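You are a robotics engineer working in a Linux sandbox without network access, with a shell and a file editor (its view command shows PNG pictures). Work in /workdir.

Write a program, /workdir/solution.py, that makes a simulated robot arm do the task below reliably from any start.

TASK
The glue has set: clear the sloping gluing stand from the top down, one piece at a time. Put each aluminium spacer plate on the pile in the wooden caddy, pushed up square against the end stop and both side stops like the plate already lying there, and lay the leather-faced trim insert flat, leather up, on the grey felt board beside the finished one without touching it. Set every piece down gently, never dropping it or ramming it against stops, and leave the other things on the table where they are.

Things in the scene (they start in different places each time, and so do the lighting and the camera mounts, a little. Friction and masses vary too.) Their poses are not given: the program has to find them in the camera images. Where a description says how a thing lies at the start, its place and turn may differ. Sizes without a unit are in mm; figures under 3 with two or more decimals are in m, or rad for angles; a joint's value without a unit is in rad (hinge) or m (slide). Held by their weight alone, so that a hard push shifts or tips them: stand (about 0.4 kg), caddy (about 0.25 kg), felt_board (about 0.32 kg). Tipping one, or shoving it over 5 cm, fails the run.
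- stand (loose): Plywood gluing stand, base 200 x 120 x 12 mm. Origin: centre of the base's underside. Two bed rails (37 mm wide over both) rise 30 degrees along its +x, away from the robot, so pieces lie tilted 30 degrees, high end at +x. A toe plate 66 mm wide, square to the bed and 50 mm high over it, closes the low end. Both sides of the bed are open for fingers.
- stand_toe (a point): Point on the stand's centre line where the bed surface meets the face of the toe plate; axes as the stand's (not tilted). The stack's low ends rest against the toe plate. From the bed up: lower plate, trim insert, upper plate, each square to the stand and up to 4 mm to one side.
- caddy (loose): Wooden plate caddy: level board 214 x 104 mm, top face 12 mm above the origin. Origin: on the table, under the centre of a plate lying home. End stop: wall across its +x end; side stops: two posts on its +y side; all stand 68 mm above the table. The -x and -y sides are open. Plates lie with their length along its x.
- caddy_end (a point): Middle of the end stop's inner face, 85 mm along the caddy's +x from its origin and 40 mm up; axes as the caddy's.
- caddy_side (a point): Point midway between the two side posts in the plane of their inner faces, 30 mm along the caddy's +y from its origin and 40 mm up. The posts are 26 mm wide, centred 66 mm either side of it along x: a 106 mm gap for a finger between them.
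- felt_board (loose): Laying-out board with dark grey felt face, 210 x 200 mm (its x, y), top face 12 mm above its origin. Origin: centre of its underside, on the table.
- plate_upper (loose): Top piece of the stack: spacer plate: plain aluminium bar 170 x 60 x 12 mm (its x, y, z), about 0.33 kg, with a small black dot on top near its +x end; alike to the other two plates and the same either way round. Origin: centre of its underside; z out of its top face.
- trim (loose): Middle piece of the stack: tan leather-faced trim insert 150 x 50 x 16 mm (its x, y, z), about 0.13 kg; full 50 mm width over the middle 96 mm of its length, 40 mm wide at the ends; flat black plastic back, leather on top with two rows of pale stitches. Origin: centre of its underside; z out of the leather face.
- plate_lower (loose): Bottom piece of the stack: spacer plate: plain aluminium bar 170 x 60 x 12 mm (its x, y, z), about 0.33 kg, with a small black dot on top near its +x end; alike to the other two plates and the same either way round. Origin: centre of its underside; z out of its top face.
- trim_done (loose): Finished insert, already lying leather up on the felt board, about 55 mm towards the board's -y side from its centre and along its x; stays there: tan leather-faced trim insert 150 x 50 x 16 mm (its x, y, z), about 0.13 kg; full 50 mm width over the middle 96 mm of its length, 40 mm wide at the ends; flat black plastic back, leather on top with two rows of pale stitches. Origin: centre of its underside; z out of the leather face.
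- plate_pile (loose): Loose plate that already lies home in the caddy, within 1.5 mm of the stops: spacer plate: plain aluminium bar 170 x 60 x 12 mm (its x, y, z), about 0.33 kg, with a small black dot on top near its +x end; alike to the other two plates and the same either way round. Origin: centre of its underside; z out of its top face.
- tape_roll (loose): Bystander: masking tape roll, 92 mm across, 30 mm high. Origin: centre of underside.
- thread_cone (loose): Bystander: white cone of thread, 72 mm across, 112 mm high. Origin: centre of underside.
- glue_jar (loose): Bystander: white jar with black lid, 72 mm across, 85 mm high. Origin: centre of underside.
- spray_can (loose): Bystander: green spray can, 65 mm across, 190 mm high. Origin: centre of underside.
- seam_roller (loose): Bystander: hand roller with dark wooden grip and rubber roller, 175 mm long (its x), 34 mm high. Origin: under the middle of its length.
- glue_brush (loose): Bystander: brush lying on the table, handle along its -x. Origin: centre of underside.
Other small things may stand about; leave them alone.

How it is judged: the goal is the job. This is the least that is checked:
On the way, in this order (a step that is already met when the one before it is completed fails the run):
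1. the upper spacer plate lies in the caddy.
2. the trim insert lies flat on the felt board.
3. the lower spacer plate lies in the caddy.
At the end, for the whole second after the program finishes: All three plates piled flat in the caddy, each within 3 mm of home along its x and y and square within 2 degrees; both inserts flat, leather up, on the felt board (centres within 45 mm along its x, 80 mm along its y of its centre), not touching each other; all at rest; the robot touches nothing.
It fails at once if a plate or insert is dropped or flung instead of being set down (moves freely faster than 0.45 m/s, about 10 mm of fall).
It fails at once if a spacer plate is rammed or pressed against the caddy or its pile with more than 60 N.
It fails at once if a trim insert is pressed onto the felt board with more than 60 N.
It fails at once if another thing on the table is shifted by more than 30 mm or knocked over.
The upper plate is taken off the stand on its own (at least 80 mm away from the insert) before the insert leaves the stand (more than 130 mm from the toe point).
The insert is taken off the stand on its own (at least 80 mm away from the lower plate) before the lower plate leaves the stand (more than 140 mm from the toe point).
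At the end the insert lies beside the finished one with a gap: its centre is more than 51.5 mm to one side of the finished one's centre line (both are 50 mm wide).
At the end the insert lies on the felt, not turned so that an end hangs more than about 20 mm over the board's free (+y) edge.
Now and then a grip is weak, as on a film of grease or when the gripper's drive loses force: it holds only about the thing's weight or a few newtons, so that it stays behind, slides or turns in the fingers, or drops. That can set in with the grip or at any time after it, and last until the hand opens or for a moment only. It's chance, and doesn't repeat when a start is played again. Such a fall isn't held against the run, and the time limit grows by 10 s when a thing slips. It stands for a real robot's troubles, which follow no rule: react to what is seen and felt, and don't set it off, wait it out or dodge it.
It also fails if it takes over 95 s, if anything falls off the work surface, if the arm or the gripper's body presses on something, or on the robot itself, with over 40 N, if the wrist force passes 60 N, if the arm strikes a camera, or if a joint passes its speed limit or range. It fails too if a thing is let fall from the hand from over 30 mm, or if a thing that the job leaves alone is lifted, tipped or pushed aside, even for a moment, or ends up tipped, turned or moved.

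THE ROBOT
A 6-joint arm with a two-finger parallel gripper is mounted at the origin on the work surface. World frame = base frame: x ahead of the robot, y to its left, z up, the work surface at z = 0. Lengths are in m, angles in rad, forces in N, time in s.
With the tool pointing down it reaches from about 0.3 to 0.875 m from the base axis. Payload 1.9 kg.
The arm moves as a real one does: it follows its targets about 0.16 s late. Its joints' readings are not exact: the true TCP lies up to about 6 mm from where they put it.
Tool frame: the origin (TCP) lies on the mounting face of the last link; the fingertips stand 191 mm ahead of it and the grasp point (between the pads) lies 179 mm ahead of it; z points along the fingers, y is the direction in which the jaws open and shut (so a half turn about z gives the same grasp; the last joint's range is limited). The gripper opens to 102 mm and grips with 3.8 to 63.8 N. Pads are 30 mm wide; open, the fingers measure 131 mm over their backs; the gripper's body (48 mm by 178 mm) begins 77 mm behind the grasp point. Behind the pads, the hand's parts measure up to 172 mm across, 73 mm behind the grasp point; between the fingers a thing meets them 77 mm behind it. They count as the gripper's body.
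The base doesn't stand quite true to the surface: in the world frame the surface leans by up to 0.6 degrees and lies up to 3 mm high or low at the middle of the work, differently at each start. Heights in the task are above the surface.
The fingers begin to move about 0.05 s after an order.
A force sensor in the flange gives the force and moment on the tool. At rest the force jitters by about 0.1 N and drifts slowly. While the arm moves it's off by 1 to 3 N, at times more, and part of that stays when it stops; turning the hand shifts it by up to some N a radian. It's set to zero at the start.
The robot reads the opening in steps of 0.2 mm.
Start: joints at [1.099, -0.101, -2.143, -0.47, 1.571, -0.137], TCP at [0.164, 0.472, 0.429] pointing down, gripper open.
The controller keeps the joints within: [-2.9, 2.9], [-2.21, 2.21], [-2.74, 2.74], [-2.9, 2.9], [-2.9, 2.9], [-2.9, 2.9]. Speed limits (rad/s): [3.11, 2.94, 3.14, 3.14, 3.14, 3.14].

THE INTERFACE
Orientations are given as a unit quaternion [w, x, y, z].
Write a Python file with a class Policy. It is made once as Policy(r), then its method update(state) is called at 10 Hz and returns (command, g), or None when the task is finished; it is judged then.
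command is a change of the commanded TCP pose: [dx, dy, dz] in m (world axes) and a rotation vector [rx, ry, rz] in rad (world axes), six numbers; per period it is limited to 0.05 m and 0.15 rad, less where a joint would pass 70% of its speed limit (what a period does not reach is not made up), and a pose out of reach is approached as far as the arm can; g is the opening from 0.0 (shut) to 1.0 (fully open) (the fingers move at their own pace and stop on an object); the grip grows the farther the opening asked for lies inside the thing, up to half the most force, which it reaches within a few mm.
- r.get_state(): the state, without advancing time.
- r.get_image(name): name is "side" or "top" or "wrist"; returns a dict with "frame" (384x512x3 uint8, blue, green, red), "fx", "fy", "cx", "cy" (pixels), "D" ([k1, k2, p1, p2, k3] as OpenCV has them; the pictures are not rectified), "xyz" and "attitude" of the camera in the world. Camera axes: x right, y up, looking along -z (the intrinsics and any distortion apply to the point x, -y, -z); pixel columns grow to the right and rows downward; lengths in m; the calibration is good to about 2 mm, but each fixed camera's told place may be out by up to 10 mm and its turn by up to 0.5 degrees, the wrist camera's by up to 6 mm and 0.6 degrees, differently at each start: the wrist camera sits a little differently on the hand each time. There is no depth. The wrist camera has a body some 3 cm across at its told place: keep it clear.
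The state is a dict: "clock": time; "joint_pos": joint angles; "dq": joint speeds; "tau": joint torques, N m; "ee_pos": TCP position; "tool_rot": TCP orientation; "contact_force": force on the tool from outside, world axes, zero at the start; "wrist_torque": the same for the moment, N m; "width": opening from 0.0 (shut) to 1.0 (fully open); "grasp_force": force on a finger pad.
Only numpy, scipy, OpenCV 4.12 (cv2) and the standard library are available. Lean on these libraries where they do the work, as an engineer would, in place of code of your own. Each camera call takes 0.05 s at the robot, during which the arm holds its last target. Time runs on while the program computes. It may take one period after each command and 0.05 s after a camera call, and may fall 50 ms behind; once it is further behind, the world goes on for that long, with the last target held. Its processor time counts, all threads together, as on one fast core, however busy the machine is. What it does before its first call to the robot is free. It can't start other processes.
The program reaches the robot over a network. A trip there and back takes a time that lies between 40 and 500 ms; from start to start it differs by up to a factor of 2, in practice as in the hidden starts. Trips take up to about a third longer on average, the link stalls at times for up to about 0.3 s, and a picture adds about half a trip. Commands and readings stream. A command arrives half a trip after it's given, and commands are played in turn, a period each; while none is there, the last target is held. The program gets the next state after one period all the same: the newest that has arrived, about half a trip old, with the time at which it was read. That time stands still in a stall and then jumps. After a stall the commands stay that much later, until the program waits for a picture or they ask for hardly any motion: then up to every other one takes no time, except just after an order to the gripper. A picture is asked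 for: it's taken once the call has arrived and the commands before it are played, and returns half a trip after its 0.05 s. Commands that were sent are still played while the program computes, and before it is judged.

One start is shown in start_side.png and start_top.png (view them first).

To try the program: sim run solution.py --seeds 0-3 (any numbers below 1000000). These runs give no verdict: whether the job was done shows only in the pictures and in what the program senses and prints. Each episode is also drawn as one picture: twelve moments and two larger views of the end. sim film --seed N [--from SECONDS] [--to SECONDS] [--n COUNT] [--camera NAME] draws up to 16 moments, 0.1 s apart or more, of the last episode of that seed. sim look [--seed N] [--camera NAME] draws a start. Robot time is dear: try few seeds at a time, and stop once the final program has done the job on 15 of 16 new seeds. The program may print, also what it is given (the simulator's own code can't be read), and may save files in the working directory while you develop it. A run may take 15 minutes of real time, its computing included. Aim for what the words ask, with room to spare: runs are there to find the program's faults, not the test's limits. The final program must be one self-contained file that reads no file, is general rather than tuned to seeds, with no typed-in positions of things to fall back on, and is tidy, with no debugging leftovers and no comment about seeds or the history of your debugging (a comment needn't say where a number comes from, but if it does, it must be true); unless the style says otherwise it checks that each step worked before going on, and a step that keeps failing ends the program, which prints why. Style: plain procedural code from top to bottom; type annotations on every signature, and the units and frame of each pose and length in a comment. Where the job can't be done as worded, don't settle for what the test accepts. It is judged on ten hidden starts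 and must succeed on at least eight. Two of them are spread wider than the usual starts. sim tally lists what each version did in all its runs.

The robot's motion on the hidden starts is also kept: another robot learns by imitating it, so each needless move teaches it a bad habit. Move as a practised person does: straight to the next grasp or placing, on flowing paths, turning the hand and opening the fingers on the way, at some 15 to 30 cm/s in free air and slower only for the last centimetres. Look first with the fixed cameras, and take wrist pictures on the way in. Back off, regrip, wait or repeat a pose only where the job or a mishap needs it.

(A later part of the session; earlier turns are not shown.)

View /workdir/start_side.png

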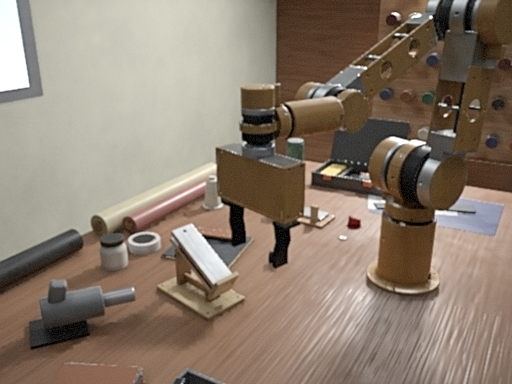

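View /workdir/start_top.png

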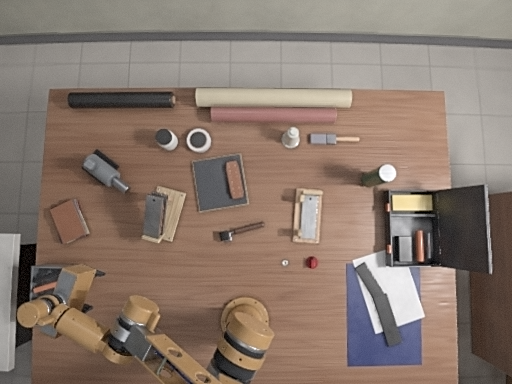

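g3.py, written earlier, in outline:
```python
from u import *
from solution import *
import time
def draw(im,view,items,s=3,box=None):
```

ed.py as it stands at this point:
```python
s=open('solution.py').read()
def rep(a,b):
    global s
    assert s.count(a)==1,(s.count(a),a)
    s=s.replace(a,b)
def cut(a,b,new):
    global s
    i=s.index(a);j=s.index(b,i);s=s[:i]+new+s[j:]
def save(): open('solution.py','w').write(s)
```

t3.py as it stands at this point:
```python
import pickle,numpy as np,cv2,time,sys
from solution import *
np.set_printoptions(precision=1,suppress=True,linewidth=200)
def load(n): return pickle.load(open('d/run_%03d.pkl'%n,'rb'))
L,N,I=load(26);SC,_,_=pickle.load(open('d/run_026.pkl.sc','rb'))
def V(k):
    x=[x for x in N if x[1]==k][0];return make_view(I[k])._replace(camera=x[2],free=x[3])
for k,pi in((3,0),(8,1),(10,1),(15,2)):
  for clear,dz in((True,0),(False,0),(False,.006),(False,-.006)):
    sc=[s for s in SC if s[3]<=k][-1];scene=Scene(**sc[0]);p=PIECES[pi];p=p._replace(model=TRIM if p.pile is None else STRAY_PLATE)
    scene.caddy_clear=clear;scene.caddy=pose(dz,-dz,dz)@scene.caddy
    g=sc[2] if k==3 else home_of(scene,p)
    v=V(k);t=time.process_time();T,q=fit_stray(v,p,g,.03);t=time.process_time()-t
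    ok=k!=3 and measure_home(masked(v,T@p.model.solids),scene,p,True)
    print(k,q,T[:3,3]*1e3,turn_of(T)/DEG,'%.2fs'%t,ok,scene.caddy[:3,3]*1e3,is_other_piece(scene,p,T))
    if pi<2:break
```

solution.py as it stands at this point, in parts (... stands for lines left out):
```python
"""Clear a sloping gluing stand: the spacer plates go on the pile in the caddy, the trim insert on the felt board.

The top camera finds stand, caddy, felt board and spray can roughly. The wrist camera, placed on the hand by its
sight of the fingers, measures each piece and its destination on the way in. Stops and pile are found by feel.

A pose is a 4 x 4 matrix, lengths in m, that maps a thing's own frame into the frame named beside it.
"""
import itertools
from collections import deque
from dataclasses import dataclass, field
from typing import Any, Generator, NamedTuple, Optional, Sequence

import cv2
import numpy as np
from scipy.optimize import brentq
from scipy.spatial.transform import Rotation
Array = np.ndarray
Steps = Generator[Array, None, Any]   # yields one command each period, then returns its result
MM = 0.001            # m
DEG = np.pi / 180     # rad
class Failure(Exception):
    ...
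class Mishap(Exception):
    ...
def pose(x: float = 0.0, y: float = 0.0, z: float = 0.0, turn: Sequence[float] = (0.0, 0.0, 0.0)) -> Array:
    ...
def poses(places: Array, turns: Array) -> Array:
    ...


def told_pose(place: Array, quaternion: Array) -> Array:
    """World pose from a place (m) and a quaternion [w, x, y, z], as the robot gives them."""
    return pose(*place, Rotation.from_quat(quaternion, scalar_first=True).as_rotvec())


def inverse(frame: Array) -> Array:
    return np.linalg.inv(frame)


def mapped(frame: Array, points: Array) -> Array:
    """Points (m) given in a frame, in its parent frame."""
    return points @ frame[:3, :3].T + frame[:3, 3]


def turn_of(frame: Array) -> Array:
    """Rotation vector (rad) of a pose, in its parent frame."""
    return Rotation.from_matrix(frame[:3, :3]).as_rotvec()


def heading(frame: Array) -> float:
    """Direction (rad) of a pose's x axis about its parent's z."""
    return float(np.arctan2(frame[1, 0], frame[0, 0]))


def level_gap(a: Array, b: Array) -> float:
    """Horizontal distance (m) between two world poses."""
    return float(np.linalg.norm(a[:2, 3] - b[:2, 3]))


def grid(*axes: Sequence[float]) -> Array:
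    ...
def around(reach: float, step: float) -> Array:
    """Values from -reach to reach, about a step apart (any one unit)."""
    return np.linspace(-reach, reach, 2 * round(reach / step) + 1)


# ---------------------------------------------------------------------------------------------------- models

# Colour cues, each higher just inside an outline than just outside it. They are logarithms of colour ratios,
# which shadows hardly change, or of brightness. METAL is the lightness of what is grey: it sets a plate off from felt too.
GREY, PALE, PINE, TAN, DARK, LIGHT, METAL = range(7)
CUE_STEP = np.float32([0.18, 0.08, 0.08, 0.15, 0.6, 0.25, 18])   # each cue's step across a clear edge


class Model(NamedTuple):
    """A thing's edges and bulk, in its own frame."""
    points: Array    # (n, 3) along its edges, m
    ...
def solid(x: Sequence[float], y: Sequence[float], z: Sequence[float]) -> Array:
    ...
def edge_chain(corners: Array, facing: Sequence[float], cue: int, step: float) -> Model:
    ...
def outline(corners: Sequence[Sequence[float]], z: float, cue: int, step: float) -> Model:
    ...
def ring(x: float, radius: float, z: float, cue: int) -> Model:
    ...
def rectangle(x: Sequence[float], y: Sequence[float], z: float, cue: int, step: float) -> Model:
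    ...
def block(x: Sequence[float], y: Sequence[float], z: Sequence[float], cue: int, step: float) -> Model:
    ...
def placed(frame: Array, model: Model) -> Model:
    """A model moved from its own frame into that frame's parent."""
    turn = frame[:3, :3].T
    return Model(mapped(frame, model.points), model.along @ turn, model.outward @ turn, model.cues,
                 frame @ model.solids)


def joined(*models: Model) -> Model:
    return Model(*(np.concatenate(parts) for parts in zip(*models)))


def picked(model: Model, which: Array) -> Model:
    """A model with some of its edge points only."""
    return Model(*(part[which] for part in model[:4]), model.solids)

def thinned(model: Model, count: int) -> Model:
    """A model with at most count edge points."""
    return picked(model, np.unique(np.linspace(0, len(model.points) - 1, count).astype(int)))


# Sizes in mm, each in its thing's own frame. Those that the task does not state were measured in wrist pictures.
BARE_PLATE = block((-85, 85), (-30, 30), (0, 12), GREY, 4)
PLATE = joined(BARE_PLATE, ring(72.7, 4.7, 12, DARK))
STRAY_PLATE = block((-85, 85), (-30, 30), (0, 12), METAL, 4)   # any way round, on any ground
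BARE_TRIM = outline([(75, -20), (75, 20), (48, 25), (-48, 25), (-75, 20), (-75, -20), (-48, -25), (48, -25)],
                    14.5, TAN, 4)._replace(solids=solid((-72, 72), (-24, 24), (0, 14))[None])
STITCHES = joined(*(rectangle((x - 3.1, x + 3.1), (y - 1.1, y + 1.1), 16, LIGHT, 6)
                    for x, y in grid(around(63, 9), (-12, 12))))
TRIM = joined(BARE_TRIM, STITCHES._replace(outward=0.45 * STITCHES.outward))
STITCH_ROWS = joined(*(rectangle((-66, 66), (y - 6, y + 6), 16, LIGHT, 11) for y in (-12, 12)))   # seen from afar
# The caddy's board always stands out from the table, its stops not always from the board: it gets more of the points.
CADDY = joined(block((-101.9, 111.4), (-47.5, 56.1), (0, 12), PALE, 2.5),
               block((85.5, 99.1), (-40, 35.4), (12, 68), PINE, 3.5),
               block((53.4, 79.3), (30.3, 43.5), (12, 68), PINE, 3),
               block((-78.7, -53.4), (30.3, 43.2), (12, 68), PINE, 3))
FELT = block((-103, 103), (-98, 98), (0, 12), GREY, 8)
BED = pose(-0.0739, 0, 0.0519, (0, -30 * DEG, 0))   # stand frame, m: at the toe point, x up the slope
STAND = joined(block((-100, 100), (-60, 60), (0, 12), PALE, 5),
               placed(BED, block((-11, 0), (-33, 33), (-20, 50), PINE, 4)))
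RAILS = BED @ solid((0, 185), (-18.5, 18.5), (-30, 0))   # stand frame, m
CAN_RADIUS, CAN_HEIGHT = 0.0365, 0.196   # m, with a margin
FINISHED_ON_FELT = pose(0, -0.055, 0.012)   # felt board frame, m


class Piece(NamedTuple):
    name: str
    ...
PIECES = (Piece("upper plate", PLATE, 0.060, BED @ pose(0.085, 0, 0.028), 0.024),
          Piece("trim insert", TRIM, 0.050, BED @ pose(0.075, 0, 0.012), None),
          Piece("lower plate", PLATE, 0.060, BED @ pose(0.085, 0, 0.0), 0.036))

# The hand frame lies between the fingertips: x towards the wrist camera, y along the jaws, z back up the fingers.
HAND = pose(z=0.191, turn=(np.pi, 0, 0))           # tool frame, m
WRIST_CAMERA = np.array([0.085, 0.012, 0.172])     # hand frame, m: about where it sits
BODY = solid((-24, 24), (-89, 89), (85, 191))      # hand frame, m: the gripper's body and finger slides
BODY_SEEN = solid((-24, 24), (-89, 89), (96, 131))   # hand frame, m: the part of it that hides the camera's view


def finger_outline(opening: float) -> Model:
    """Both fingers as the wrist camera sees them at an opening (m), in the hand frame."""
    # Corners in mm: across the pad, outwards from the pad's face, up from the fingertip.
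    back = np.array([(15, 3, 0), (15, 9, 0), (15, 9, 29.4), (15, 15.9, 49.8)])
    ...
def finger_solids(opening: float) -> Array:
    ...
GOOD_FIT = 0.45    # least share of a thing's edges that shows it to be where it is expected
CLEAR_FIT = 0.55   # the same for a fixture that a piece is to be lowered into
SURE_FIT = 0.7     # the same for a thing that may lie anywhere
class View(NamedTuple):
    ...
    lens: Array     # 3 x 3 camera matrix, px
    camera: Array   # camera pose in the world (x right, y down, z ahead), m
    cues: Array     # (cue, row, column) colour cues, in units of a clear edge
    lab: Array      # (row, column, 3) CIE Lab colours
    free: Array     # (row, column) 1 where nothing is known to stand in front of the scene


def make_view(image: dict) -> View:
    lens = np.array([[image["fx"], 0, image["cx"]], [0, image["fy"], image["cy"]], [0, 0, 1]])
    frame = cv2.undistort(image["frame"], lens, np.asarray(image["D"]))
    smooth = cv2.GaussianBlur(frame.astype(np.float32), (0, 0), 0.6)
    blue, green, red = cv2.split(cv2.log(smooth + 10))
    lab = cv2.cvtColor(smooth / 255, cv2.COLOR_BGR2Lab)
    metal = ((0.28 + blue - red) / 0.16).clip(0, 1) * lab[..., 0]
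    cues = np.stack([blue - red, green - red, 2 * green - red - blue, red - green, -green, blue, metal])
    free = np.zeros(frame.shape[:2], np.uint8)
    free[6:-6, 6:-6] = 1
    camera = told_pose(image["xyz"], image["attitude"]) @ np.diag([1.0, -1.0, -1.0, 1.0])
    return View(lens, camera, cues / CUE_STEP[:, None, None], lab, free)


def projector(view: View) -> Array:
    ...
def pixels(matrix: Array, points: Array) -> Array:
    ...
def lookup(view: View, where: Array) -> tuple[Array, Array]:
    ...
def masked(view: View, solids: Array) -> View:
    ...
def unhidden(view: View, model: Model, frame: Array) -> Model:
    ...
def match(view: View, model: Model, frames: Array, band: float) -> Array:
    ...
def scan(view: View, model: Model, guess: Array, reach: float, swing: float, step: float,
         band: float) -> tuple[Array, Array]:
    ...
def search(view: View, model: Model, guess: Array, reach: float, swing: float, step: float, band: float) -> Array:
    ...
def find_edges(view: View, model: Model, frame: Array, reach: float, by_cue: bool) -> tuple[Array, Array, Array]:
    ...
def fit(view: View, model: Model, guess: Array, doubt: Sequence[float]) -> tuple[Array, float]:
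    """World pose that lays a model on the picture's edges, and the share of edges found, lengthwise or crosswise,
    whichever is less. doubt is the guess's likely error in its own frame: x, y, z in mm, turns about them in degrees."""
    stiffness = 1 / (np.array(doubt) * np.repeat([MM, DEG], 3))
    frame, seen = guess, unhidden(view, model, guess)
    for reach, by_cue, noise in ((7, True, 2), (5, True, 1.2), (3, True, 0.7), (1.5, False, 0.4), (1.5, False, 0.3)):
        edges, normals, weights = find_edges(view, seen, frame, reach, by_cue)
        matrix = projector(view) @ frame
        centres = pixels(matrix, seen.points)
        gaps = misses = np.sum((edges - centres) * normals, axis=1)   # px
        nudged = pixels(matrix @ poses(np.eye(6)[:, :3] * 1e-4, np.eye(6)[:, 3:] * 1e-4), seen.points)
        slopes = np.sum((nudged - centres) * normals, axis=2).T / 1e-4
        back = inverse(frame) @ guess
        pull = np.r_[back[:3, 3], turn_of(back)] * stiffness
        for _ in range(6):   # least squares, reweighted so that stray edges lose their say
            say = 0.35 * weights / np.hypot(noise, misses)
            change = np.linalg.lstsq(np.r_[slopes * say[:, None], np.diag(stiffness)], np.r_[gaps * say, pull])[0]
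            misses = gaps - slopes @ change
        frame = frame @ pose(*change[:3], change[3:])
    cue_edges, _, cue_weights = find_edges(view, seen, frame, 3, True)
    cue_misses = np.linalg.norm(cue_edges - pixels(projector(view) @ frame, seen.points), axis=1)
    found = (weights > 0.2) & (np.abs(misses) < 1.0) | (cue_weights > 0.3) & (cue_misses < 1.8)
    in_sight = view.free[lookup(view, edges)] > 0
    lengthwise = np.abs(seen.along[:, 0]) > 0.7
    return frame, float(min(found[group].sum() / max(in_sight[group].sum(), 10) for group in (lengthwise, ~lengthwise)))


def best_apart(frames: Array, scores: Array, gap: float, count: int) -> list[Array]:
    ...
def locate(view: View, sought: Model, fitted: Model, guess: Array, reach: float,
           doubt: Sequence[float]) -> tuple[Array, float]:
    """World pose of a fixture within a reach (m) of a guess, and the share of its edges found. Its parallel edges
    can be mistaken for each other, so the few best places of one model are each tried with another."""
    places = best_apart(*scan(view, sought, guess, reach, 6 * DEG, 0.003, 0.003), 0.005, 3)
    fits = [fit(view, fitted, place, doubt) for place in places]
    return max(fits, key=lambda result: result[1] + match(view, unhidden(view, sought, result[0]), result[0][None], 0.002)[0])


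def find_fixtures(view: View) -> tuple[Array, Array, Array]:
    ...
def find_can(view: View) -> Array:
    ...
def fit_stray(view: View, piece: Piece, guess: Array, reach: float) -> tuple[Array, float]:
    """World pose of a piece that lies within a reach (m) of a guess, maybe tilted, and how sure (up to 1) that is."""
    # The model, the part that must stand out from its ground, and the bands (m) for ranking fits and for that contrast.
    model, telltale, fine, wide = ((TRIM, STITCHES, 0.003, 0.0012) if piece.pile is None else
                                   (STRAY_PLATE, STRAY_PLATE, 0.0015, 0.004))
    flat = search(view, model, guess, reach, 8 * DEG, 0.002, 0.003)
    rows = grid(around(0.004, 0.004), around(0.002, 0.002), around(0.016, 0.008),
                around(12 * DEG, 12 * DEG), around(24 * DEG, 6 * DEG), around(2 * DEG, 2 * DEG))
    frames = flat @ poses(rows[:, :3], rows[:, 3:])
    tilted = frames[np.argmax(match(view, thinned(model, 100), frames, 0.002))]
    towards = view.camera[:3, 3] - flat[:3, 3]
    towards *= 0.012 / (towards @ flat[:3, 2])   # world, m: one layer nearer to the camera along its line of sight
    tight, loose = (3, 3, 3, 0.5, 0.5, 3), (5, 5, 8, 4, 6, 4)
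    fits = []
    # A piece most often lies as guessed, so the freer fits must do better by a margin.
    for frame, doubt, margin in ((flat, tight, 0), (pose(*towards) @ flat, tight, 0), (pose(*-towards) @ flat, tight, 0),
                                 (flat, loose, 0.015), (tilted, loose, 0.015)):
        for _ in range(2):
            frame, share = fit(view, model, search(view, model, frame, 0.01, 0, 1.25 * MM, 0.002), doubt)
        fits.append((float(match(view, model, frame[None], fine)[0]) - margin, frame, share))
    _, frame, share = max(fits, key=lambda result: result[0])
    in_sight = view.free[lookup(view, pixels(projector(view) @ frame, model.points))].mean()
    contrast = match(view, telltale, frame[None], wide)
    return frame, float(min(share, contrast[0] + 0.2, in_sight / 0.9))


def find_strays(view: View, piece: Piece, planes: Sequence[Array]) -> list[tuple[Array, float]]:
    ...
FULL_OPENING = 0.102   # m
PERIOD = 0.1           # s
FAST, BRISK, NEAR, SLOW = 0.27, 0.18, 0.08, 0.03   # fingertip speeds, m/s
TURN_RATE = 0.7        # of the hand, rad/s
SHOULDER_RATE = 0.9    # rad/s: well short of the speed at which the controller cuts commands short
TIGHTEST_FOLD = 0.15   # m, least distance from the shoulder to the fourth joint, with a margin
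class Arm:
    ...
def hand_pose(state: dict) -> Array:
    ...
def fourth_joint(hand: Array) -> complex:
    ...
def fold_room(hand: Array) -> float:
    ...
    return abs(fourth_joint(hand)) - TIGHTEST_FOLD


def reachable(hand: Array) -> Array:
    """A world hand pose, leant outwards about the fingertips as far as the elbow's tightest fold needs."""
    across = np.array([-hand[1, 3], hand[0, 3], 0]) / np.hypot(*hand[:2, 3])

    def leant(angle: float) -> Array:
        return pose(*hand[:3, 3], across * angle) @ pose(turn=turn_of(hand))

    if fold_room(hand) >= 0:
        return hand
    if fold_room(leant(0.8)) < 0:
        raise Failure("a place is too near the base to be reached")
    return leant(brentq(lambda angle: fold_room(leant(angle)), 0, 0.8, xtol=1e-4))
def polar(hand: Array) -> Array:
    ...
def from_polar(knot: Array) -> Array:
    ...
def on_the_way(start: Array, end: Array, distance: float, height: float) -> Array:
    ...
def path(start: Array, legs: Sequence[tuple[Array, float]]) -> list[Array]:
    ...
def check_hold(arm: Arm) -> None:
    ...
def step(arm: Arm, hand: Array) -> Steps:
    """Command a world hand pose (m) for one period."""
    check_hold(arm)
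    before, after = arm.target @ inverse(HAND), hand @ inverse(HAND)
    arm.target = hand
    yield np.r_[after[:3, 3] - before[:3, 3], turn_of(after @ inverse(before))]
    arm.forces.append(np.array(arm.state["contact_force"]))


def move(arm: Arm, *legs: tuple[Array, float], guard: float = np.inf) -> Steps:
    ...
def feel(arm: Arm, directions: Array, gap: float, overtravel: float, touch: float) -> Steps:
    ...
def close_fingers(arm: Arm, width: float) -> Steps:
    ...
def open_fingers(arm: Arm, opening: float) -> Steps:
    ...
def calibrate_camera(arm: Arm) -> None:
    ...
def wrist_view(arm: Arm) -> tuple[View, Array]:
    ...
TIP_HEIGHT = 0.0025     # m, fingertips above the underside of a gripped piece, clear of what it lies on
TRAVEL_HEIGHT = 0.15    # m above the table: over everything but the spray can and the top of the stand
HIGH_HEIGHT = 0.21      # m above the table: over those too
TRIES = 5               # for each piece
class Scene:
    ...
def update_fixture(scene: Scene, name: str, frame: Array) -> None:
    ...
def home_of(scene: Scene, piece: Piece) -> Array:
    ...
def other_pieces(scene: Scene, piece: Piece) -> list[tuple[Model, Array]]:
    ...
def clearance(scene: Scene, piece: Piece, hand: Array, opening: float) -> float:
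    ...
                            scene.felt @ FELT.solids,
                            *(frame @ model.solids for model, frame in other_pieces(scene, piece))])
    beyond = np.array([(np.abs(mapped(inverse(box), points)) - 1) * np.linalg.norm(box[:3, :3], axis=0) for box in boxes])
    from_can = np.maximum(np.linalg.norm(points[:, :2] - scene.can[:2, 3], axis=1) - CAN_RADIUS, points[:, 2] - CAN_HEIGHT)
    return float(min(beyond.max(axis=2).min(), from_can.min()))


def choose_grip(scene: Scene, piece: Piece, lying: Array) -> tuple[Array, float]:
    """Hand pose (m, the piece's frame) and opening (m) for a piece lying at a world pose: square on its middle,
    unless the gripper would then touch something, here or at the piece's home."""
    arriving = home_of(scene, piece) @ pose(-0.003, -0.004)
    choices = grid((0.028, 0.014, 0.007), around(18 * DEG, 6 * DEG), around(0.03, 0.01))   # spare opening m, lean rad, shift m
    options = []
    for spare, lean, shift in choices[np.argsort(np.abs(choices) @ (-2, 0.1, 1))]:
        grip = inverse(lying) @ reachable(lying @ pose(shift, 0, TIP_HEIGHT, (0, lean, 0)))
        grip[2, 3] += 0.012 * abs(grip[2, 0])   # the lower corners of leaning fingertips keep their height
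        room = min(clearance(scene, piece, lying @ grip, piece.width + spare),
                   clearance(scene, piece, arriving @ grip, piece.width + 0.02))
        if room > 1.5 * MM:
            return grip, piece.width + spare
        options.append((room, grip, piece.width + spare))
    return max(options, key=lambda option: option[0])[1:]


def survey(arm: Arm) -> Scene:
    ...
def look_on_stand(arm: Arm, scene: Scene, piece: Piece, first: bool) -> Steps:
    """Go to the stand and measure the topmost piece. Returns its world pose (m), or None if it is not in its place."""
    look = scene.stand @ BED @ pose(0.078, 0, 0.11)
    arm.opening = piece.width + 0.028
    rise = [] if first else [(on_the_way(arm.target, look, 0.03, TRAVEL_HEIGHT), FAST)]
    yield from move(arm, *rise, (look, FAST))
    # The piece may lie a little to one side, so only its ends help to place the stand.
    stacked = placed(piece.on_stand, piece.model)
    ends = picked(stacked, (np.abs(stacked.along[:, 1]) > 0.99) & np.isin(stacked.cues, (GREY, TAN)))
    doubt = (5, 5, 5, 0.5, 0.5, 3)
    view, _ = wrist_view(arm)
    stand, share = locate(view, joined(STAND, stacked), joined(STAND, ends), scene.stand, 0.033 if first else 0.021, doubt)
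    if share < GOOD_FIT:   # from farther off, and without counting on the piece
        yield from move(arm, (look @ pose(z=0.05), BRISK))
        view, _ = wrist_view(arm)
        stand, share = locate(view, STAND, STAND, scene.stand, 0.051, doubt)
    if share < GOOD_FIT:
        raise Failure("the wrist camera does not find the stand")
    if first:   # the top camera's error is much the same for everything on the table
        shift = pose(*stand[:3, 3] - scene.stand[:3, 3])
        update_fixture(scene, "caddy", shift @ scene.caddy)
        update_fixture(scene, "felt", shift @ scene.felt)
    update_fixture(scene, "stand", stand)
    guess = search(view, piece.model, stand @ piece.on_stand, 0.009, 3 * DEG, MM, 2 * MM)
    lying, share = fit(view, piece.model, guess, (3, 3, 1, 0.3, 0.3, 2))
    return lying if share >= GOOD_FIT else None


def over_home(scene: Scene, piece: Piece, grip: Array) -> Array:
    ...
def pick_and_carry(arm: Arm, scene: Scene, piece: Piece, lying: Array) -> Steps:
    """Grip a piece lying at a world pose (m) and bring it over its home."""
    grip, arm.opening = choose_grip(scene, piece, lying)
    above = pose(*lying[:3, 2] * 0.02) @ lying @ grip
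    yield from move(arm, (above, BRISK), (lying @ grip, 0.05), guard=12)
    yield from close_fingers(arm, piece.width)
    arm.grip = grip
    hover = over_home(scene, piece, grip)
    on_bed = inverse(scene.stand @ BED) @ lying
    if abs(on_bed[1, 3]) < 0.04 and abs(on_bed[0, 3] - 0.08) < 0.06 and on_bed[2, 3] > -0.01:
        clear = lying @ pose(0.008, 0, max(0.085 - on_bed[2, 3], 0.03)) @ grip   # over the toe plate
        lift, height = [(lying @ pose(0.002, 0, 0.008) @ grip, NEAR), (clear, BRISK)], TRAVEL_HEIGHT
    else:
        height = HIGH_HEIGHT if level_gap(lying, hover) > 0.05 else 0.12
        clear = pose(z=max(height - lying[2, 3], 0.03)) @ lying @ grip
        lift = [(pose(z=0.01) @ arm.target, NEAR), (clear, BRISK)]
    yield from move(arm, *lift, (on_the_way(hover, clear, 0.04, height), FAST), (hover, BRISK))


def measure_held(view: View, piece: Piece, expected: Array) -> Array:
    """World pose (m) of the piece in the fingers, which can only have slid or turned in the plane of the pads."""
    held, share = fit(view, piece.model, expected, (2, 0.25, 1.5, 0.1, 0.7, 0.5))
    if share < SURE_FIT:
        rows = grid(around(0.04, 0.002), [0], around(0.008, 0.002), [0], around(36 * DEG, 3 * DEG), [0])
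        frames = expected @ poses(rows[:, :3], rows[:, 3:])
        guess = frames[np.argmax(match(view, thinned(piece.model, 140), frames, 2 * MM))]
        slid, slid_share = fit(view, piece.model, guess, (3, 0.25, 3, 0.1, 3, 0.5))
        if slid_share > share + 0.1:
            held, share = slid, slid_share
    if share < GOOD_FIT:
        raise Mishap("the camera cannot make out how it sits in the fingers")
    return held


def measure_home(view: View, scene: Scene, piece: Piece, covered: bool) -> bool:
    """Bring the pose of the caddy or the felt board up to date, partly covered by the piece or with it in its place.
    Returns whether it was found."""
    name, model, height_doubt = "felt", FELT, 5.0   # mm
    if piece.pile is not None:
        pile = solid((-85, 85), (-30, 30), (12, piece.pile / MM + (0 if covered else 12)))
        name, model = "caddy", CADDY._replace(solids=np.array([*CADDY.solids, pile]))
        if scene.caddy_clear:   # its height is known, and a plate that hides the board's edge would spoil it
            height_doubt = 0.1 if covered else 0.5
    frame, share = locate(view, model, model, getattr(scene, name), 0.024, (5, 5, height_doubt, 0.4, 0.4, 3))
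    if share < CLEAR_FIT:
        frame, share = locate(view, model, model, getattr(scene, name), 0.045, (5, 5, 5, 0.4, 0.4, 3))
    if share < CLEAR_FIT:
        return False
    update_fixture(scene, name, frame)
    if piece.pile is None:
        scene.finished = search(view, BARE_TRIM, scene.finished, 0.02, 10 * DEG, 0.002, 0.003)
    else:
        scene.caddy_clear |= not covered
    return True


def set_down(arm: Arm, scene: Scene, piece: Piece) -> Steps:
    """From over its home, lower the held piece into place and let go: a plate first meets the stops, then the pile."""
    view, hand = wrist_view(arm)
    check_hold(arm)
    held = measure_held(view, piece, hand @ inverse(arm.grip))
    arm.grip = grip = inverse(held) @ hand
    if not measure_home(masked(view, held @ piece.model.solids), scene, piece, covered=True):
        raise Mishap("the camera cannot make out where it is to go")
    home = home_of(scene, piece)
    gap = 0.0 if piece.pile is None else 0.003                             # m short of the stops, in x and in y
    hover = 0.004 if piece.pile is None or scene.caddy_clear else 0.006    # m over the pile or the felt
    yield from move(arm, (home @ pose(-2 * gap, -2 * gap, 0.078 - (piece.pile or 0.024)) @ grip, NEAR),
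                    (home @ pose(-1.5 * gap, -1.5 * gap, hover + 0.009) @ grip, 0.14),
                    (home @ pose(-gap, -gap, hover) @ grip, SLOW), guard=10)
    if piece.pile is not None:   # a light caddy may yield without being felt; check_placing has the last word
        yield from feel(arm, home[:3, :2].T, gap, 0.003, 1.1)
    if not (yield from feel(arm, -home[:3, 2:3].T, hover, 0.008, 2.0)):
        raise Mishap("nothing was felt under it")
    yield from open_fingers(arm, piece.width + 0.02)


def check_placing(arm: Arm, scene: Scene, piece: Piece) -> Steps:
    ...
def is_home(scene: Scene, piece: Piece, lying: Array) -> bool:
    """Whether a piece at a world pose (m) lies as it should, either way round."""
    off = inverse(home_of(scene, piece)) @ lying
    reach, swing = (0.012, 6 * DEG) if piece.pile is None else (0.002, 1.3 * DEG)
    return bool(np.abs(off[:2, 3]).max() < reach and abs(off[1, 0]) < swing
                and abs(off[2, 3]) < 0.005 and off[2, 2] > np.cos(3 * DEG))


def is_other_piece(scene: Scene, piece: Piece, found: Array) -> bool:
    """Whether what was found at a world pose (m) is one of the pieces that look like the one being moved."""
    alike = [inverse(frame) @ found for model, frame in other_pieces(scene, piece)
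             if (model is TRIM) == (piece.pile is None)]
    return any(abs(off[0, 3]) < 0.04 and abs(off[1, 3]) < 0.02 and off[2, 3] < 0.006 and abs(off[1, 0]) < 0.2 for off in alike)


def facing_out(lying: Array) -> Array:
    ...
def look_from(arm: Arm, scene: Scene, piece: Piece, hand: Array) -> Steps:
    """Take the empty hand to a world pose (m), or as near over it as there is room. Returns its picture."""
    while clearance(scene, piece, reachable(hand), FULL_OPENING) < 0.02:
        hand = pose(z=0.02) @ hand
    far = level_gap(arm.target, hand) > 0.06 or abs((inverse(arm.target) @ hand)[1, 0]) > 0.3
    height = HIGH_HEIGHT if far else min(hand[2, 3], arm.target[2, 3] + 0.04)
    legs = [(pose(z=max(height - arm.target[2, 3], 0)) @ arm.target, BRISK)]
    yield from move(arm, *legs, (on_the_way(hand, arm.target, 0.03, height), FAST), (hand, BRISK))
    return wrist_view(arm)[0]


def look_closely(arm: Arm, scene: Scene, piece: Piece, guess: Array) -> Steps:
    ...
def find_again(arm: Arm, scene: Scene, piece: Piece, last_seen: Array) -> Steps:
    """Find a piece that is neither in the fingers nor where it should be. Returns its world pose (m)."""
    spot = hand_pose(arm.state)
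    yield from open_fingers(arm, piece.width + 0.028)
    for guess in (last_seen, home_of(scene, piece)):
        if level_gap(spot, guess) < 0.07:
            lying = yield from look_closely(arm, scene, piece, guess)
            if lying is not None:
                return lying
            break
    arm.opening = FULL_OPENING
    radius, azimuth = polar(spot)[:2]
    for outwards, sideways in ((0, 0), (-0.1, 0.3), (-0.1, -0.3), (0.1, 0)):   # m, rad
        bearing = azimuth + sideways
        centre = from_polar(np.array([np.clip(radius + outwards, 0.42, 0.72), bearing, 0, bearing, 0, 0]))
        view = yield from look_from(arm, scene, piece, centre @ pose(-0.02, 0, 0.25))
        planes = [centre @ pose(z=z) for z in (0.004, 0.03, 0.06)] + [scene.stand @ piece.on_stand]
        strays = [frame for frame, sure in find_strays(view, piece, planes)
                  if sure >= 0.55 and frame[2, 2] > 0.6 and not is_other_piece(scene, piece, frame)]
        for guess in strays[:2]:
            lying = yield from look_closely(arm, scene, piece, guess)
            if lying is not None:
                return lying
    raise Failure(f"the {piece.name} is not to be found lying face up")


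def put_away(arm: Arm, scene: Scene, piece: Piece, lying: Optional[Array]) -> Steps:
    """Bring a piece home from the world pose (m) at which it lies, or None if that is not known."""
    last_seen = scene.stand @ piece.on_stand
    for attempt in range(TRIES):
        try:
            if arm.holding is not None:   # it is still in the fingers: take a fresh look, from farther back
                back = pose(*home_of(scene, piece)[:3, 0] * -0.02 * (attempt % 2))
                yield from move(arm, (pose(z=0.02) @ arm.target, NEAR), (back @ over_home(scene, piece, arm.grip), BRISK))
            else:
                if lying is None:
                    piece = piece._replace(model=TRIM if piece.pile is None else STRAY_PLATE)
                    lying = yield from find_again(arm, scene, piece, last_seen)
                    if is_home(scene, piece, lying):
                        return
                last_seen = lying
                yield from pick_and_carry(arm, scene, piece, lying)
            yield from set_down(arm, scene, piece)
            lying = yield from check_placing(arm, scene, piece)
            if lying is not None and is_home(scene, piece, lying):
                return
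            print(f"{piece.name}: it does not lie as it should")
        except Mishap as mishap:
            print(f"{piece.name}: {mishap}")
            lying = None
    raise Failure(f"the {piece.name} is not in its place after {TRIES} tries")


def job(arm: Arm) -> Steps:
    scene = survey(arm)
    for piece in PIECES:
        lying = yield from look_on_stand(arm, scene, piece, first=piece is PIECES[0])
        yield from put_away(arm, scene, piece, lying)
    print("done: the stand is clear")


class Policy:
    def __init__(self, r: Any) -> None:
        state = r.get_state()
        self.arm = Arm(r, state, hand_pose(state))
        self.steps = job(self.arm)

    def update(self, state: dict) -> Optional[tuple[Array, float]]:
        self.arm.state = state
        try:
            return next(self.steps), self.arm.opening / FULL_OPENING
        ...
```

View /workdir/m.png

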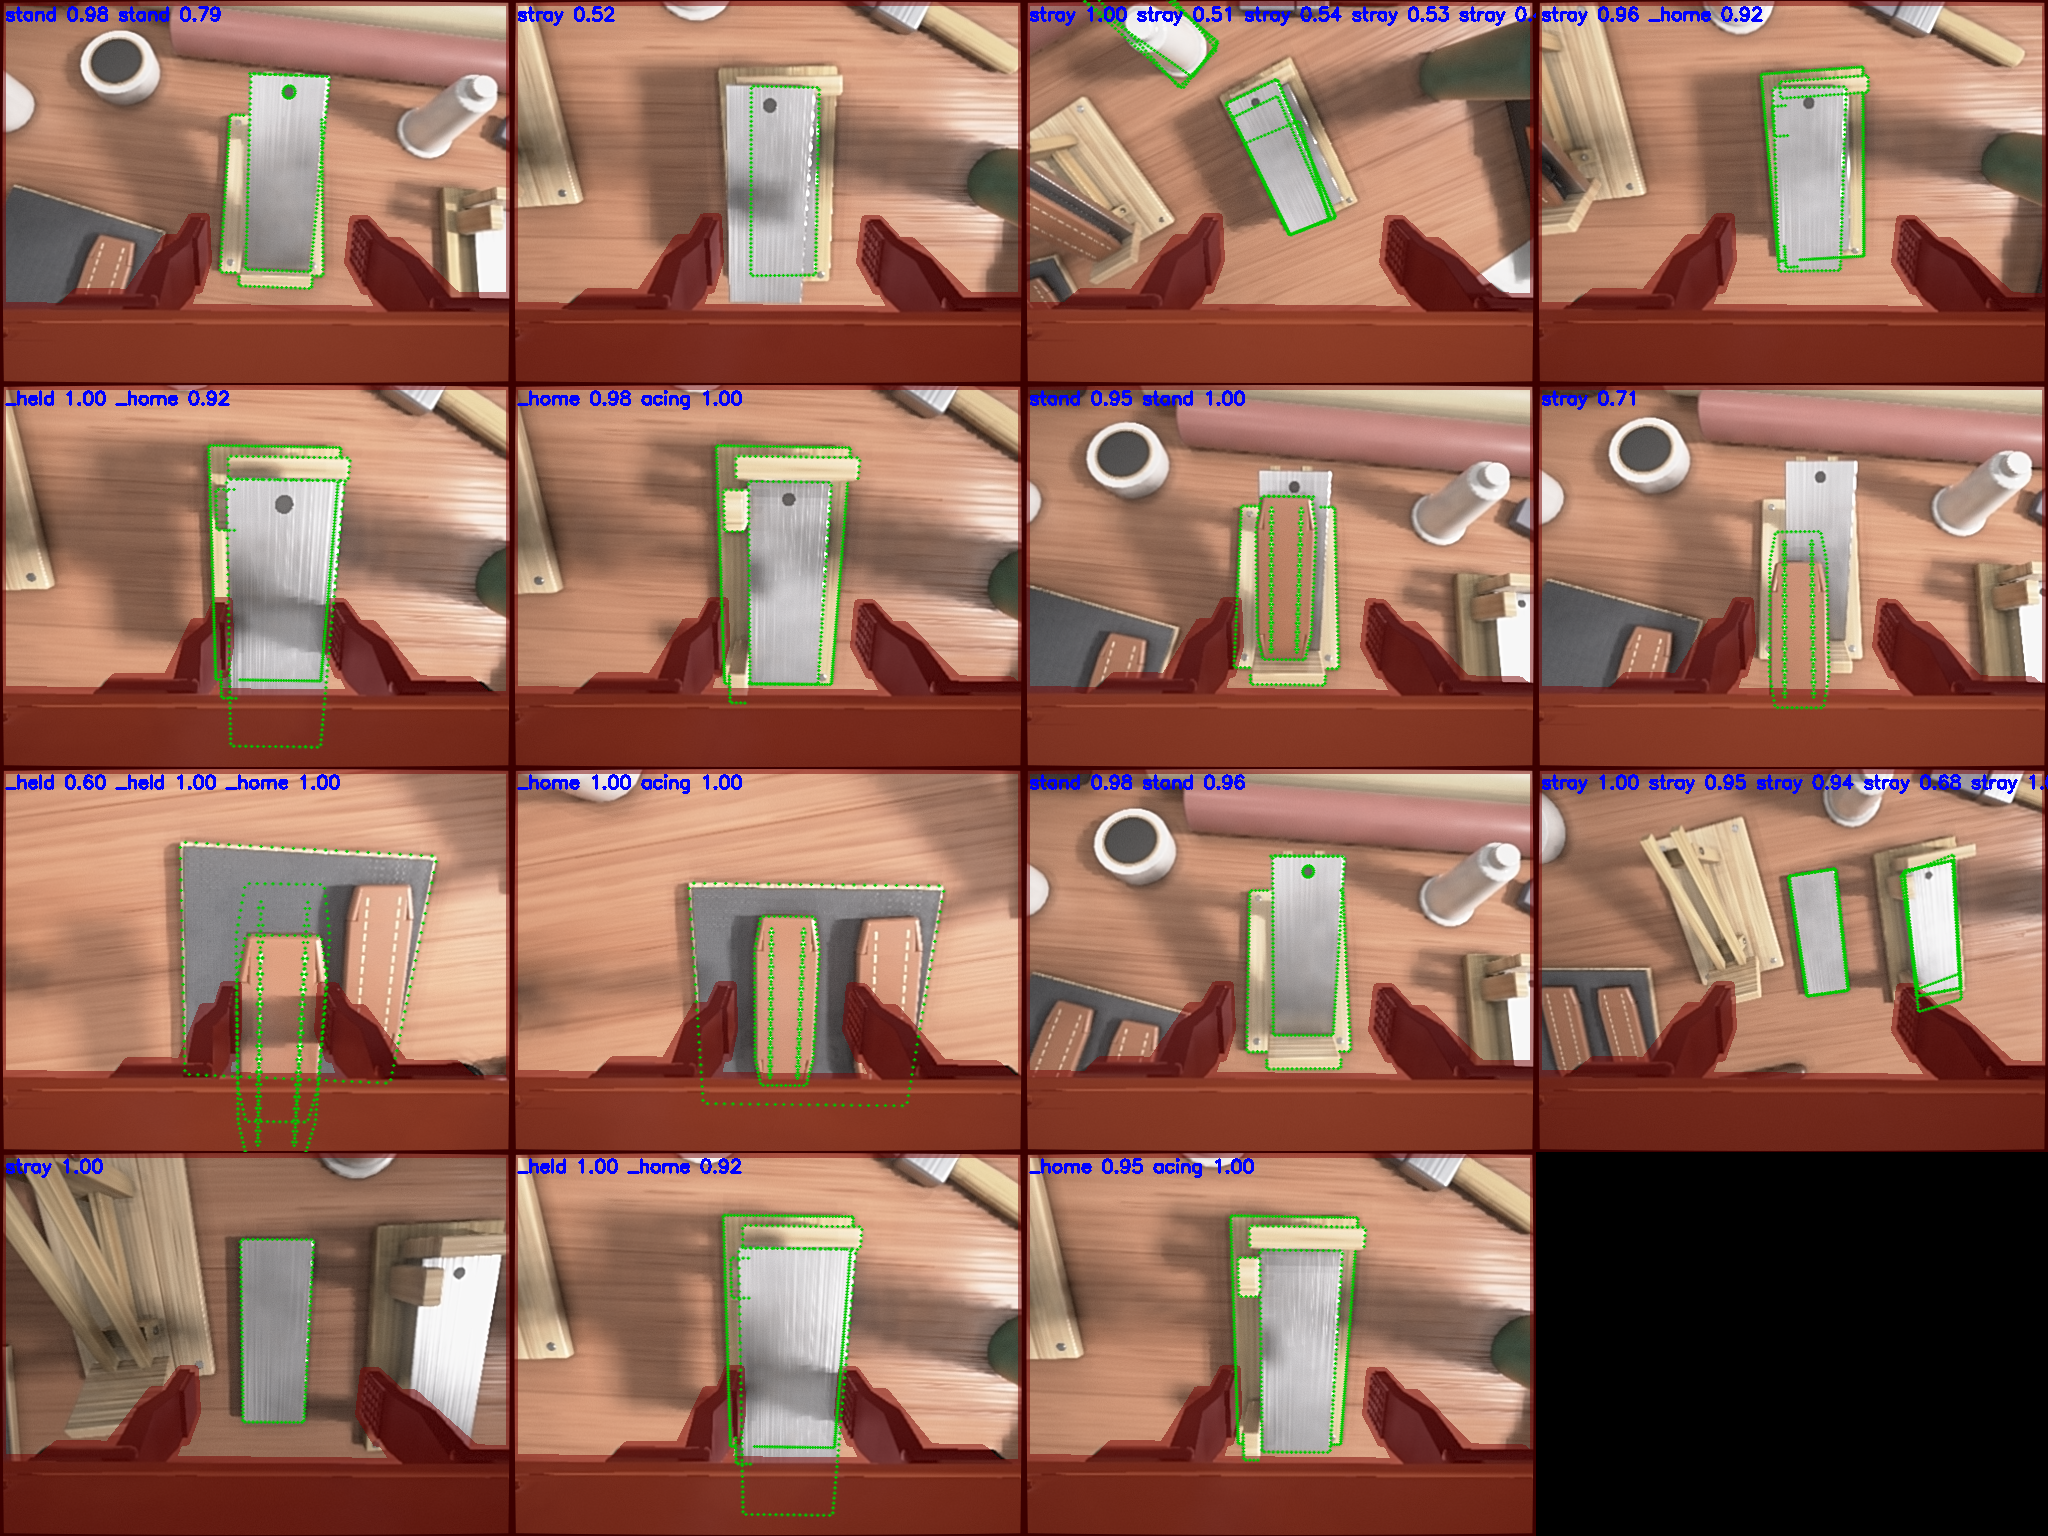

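```bash
cd /workdir; cat > lint.py <<'E'
import ast,re
s=open('solution.py').read();t=ast.parse(s)
for i,l in enumerate(s.splitlines(),1):
    if len(l)>120:print(i,len(l),l.strip()[:70])
for n in ast.walk(t):
    if isinstance(n,ast.FunctionDef):
        if n.returns is None or any(a.annotation is None and a.arg!='self' for a in n.args.args+n.args.kwonlyargs+([n.args.vararg] if n.args.vararg else [])):print('annot',n.name)
        if not ast.get_docstring(n):print('nodoc',n.name)
names={x.id for n in t.body if isinstance(n,ast.Assign) for x in ast.walk(n.targets[0]) if isinstance(x,ast.Name)}|{n.name for n in t.body if hasattr(n,'name')}|{a.asname or a.name for n in t.body if isinstance(n,(ast.Import,ast.ImportFrom)) for a in n.names}
for x in names:
    if len(re.findall(r'\b%s\b'%x,s))<2:print('unused',x)
E
python lint.py; cat g7.py | head -20; cat > g8.py <<'E'
from g3 import *
np.set_printoptions(precision=2,suppress=True)
R=[]
for k in range(120):
    im=dict(D['top']);im['frame']=cv2.imread('looks/top_%d.png'%k);v=make_view(im)
    R.append([(*T[:2,3],np.hypot(*T[:2,3]),heading(T)/DEG) for T in find_fixtures(v)])
R=np.array(R);print(R.min(0));print(R.max(0))
E
python g8.py
```

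```text
92 123 # which shadows hardly change, or of brightness. METAL is the lightnes
355 121 whichever is less. doubt is the guess's likely error in its own frame:
395 126 return max(fits, key=lambda result: result[1] + match(view, unhidden(v
451 121 for frame, doubt, margin in ((flat, tight, 0), (pose(*towards) @ flat,
728 122 beyond = np.array([(np.abs(mapped(inverse(box), points)) - 1) * np.lin
729 123 from_can = np.maximum(np.linalg.norm(points[:, :2] - scene.can[:2, 3],
737 127 choices = grid((0.028, 0.014, 0.007), around(18 * DEG, 6 * DEG), aroun
770 123 stand, share = locate(view, joined(STAND, stacked), joined(STAND, ends
895 127 return any(abs(off[0, 3]) < 0.04 and abs(off[1, 3]) < 0.02 and off[2, 
959 122 yield from move(arm, (pose(z=0.02) @ arm.target, NEAR), (back @ over_h
nodoc inverse
nodoc joined
nodoc make_view
nodoc job
nodoc leant
nodoc __init__
nodoc update
unused heading
unused Policy
from g3 import *
F=[]
for i in range(120):
    im=dict(D['top']);im['frame']=cv2.imread(f'looks/top_{i}.png');v=make_view(im);c=find_can(v);find_fixtures(v)
    f=draw(im,v,[(ring(0,32,0,DARK),c),(ring(0,32,190,DARK),c)],1,(310,130,450,260));F.append(f)
    if c[1,3]>-.4:print(i,c[:2,3])
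cv2.imwrite('m.png',tile(F,12))
[[  0.38  -0.41   0.49 -20.67]
 [  0.4   -0.42   0.43 -18.33]
 [  0.39  -0.4    0.45 -16.  ]]
[[ 0.66  0.37  0.68 18.33]
 [ 0.64  0.41  0.68 18.33]
 [ 0.65  0.4   0.73 13.67]]
```

```bash
cd /workdir; cat > e.py <<'E'
from ed import *
cut('def heading','def level_gap','')
rep('''def inverse(frame: Array) -> Array:
''','''def inverse(frame: Array) -> Array:
    """The parent frame's pose (m) in a pose's own frame, or that of each of a stack of poses."""
''')
rep('''def joined(*models: Model) -> Model:
''','''def joined(*models: Model) -> Model:
    """One model from several that are given in the same frame."""
''')
rep('''def make_view(image: dict) -> View:
''','''def make_view(image: dict) -> View:
    """A view from a picture as the robot gives it."""
''')
rep('''def job(arm: Arm) -> Steps:
''','''def job(arm: Arm) -> Steps:
    """Clear the stand from the top down."""
''')
rep('''    def leant(angle: float) -> Array:
''','''    def leant(angle: float) -> Array:
        """The world hand pose (m), leant by an angle (rad)."""
''')
rep('''class Policy:
''','''class Policy:
    """Runs the job, one period at a time."""

''')
rep('''# Colour cues, each higher just inside an outline than just outside it. They are logarithms of colour ratios,
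# which shadows hardly change, or of brightness. METAL is the lightness of what is grey: it sets a plate off from felt too.
''','''# Colour cues, each higher just inside an outline than just outside it. The first four are logarithms of colour
# ratios, which shadows hardly change, the next two of brightness. METAL is the lightness of what is grey, and so
# sets a plate off from the felt too.
''')
rep('''    """World pose that lays a model on the picture's edges, and the share of edges found, lengthwise or crosswise,
    whichever is less. doubt is the guess's likely error in its own frame: x, y, z in mm, turns about them in degrees."""
''','''    """World pose (m) that lays a model on the picture's edges, and the share of edges found, lengthwise or
    crosswise, whichever is less. doubt is the likely error of the guessed world pose, in the thing's own frame:
    x, y, z in mm, turns about them in degrees."""
''')
rep('''    return max(fits, key=lambda result: result[1] + match(view, unhidden(view, sought, result[0]), result[0][None], 0.002)[0])
''','''    merits = [share + match(view, unhidden(view, sought, frame), frame[None], 0.002)[0] for frame, share in fits]
    return fits[np.argmax(merits)]
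''')
rep('''    for frame, doubt, margin in ((flat, tight, 0), (pose(*towards) @ flat, tight, 0), (pose(*-towards) @ flat, tight, 0),
                                 (flat, loose, 0.015), (tilted, loose, 0.015)):
''','''    for frame, doubt, margin in (*((pose(*layer * towards) @ flat, tight, 0) for layer in (0, 1, -1)),
                                 (flat, loose, 0.015), (tilted, loose, 0.015)):
''')
rep('''    tight, loose = (3, 3, 3, 0.5, 0.5, 3), (5, 5, 8, 4, 6, 4)
''','''    tight, loose = (3, 3, 3, 0.5, 0.5, 3), (5, 5, 8, 4, 6, 4)   # doubts, mm and degrees
''')
cut('    beyond = np.array(','def choose_grip','''    from_boxes = [((np.abs(mapped(inverse(box), points)) - 1) * np.linalg.norm(box[:3, :3], axis=0)).max(axis=1)
                  for box in boxes]
    from_can = np.maximum(np.linalg.norm(points[:, :2] - scene.can[:2, 3], axis=1) - CAN_RADIUS,
                          points[:, 2] - CAN_HEIGHT)
    return float(np.min([*from_boxes, from_can]))


''')
rep('''    choices = grid((0.028, 0.014, 0.007), around(18 * DEG, 6 * DEG), around(0.03, 0.01))   # spare opening m, lean rad, shift m
''','''    # Spare opening (m), lean (rad) and shift along the piece (m), tried from the plainest on.
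    choices = grid((0.028, 0.014, 0.007), around(18 * DEG, 6 * DEG), around(0.03, 0.01))
''')
rep('''    doubt = (5, 5, 5, 0.5, 0.5, 3)
    view, _ = wrist_view(arm)
    stand, share = locate(view, joined(STAND, stacked), joined(STAND, ends), scene.stand, 0.033 if first else 0.021, doubt)
''','''    reach, doubt = 0.033 if first else 0.021, (5, 5, 5, 0.5, 0.5, 3)   # m; mm and degrees
    view, _ = wrist_view(arm)
    stand, share = locate(view, joined(STAND, stacked), joined(STAND, ends), scene.stand, reach, doubt)
''')
rep('''    return any(abs(off[0, 3]) < 0.04 and abs(off[1, 3]) < 0.02 and off[2, 3] < 0.006 and abs(off[1, 0]) < 0.2 for off in alike)
''','''    return any(abs(off[0, 3]) < 0.04 and abs(off[1, 3]) < 0.02 and off[2, 3] < 0.006 and abs(off[1, 0]) < 0.2
               for off in alike)
''')
rep('''             if (model is TRIM) == (piece.pile is None)]
''','''             if (model is TRIM) == (piece.pile is None)]   # in each such piece's frame, m
''')
rep('''                back = pose(*home_of(scene, piece)[:3, 0] * -0.02 * (attempt % 2))
                yield from move(arm, (pose(z=0.02) @ arm.target, NEAR), (back @ over_home(scene, piece, arm.grip), BRISK))
''','''                back = pose(*home_of(scene, piece)[:3, 0] * -0.02 * (attempt % 2))   # world, m
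                yield from move(arm, (pose(z=0.02) @ arm.target, NEAR),
                                (back @ over_home(scene, piece, arm.grip), BRISK))
''')
rep("take a fresh look, from farther back","take a fresh look, every other time from farther back")
# units and frames of local poses and lengths
rep('''A pose is a 4 x 4 matrix, lengths in m, that maps a thing's own frame into the frame named beside it.
''','''A pose is a 4 x 4 matrix that maps a thing's own frame into the frame named beside it. Lengths are in m and angles
in rad unless a comment says otherwise. `a @ pose(...)` is an offset in a's own frame, `pose(...) @ a` one in the world.
''')
rep('''    look = scene.stand @ BED @ pose(0.078, 0, 0.11)
''','''    look = scene.stand @ BED @ pose(0.078, 0, 0.11)   # hand, world, m
''')
rep('''        shift = pose(*stand[:3, 3] - scene.stand[:3, 3])
''','''        shift = pose(*stand[:3, 3] - scene.stand[:3, 3])   # world, m
''')
rep('''    arriving = home_of(scene, piece) @ pose(-0.003, -0.004)
''','''    arriving = home_of(scene, piece) @ pose(-0.003, -0.004)   # the piece short of the stops, world, m
''')
rep('''    above = pose(*lying[:3, 2] * 0.02) @ lying @ grip
''','''    above = lying @ pose(z=0.02) @ grip   # hand, world, m
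''')
rep('''    hover = over_home(scene, piece, grip)
    on_bed = inverse(scene.stand @ BED) @ lying
''','''    hover = over_home(scene, piece, grip)         # hand, world, m
    on_bed = inverse(scene.stand @ BED) @ lying   # the piece, bed frame, m
''')
rep('''@ grip   # over the toe plate
''','''@ grip   # hand over the toe plate, world, m
''')
rep('''    else:
        height = HIGH_HEIGHT if level_gap(lying, hover) > 0.05 else 0.12
        clear = pose(z=max(height - lying[2, 3], 0.03)) @ lying @ grip
''','''    else:   # it is not on the stand's bed: straight up
        height = HIGH_HEIGHT if level_gap(lying, hover) > 0.05 else 0.12   # m above the table
        clear = pose(z=max(height - lying[2, 3], 0.03)) @ lying @ grip     # hand, world, m
''')
rep('''    held = measure_held(view, piece, hand @ inverse(arm.grip))
    arm.grip = grip = inverse(held) @ hand
''','''    held = measure_held(view, piece, hand @ inverse(arm.grip))   # the piece, world, m
    arm.grip = grip = inverse(held) @ hand                       # hand, the piece's frame, m
''')
rep('''    home = home_of(scene, piece)
    gap =''','''    home = home_of(scene, piece)                                           # the piece, world, m
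    gap =''')
rep('''    off = inverse(home_of(scene, piece)) @ lying
    reach, swing = (0.012, 6 * DEG) if piece.pile is None else (0.002, 1.3 * DEG)
''','''    off = inverse(home_of(scene, piece)) @ lying   # its home's frame, m
    reach, swing = (0.012, 6 * DEG) if piece.pile is None else (0.002, 1.3 * DEG)   # m, rad
''')
rep('''    height = HIGH_HEIGHT if far else min(hand[2, 3], arm.target[2, 3] + 0.04)
''','''    height = HIGH_HEIGHT if far else min(hand[2, 3], arm.target[2, 3] + 0.04)   # m above the table
''')
rep('''    spot = hand_pose(arm.state)
''','''    spot = hand_pose(arm.state)   # world, m
''')
rep('''    """Find a piece that is neither in the fingers nor where it should be. Returns its world pose (m)."""
''','''    """Find a piece, last seen at a world pose (m), that is neither in the fingers nor where it should be.
    Returns its world pose (m)."""
''')
rep('''    last_seen = scene.stand @ piece.on_stand
''','''    last_seen = scene.stand @ piece.on_stand   # world, m
''')
rep('''    before, after = arm.target @ inverse(HAND), hand @ inverse(HAND)
''','''    before, after = arm.target @ inverse(HAND), hand @ inverse(HAND)   # TCP, world, m
''')
rep('''        pile = solid((-85, 85), (-30, 30), (12, piece.pile / MM + (0 if covered else 12)))
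''','''        pile = solid((-85, 85), (-30, 30), (12, piece.pile / MM + (0 if covered else 12)))   # caddy frame, mm
''')
rep('''    """World pose (m) of the piece in the fingers, which can only have slid or turned in the plane of the pads."""
''','''    """World pose (m) of the piece in the fingers, which can only have slid or turned in the plane of the pads
    from the world pose (m) at which it is expected."""
''')
rep("RAILS = BED @ solid((0, 185), (-18.5, 18.5), (-30, 0))   # stand frame, m","RAILS = BED @ solid((0, 185), (-18.5, 18.5), (-30, 0))   # stand frame, from bounds in mm along the bed")
rep("# hand frame, m: the gripper's body and finger slides","# hand frame, mm: the gripper's body and finger slides")
rep("# hand frame, m: the part of it that hides the camera's view","# hand frame, mm: the part of it that hides the camera's view")
save()
E
python e.py; python lint.py; grep -n -i -E "seed|debug|todo|hack" solution.py; python t3.py | head -4
```

```text
966 125 if arm.holding is not None:   # it is still in the fingers: take a fre
nodoc __init__
nodoc update
unused Policy
3 1.0 [433.4 310.8 112.7] [  0.8 -30.3   3.7] 0.30s False [542.   41.3  -3.3] False
8 0.9924242424242424 [ 479.3 -141.8   14.1] [ 0.  -0.4 17.4] 0.40s True [540.5  41.8  -0.3] False
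10 0.9779411764705882 [ 479.6 -141.5   13. ] [ 0.1 -0.3 17.5] 0.37s True [540.5  41.8  -0.3] False
15 1.0 [533.9  28.8  35.8] [ 0.  -0.7 -2.2] 0.26s True [540.7  42.1  -0.3] False
```

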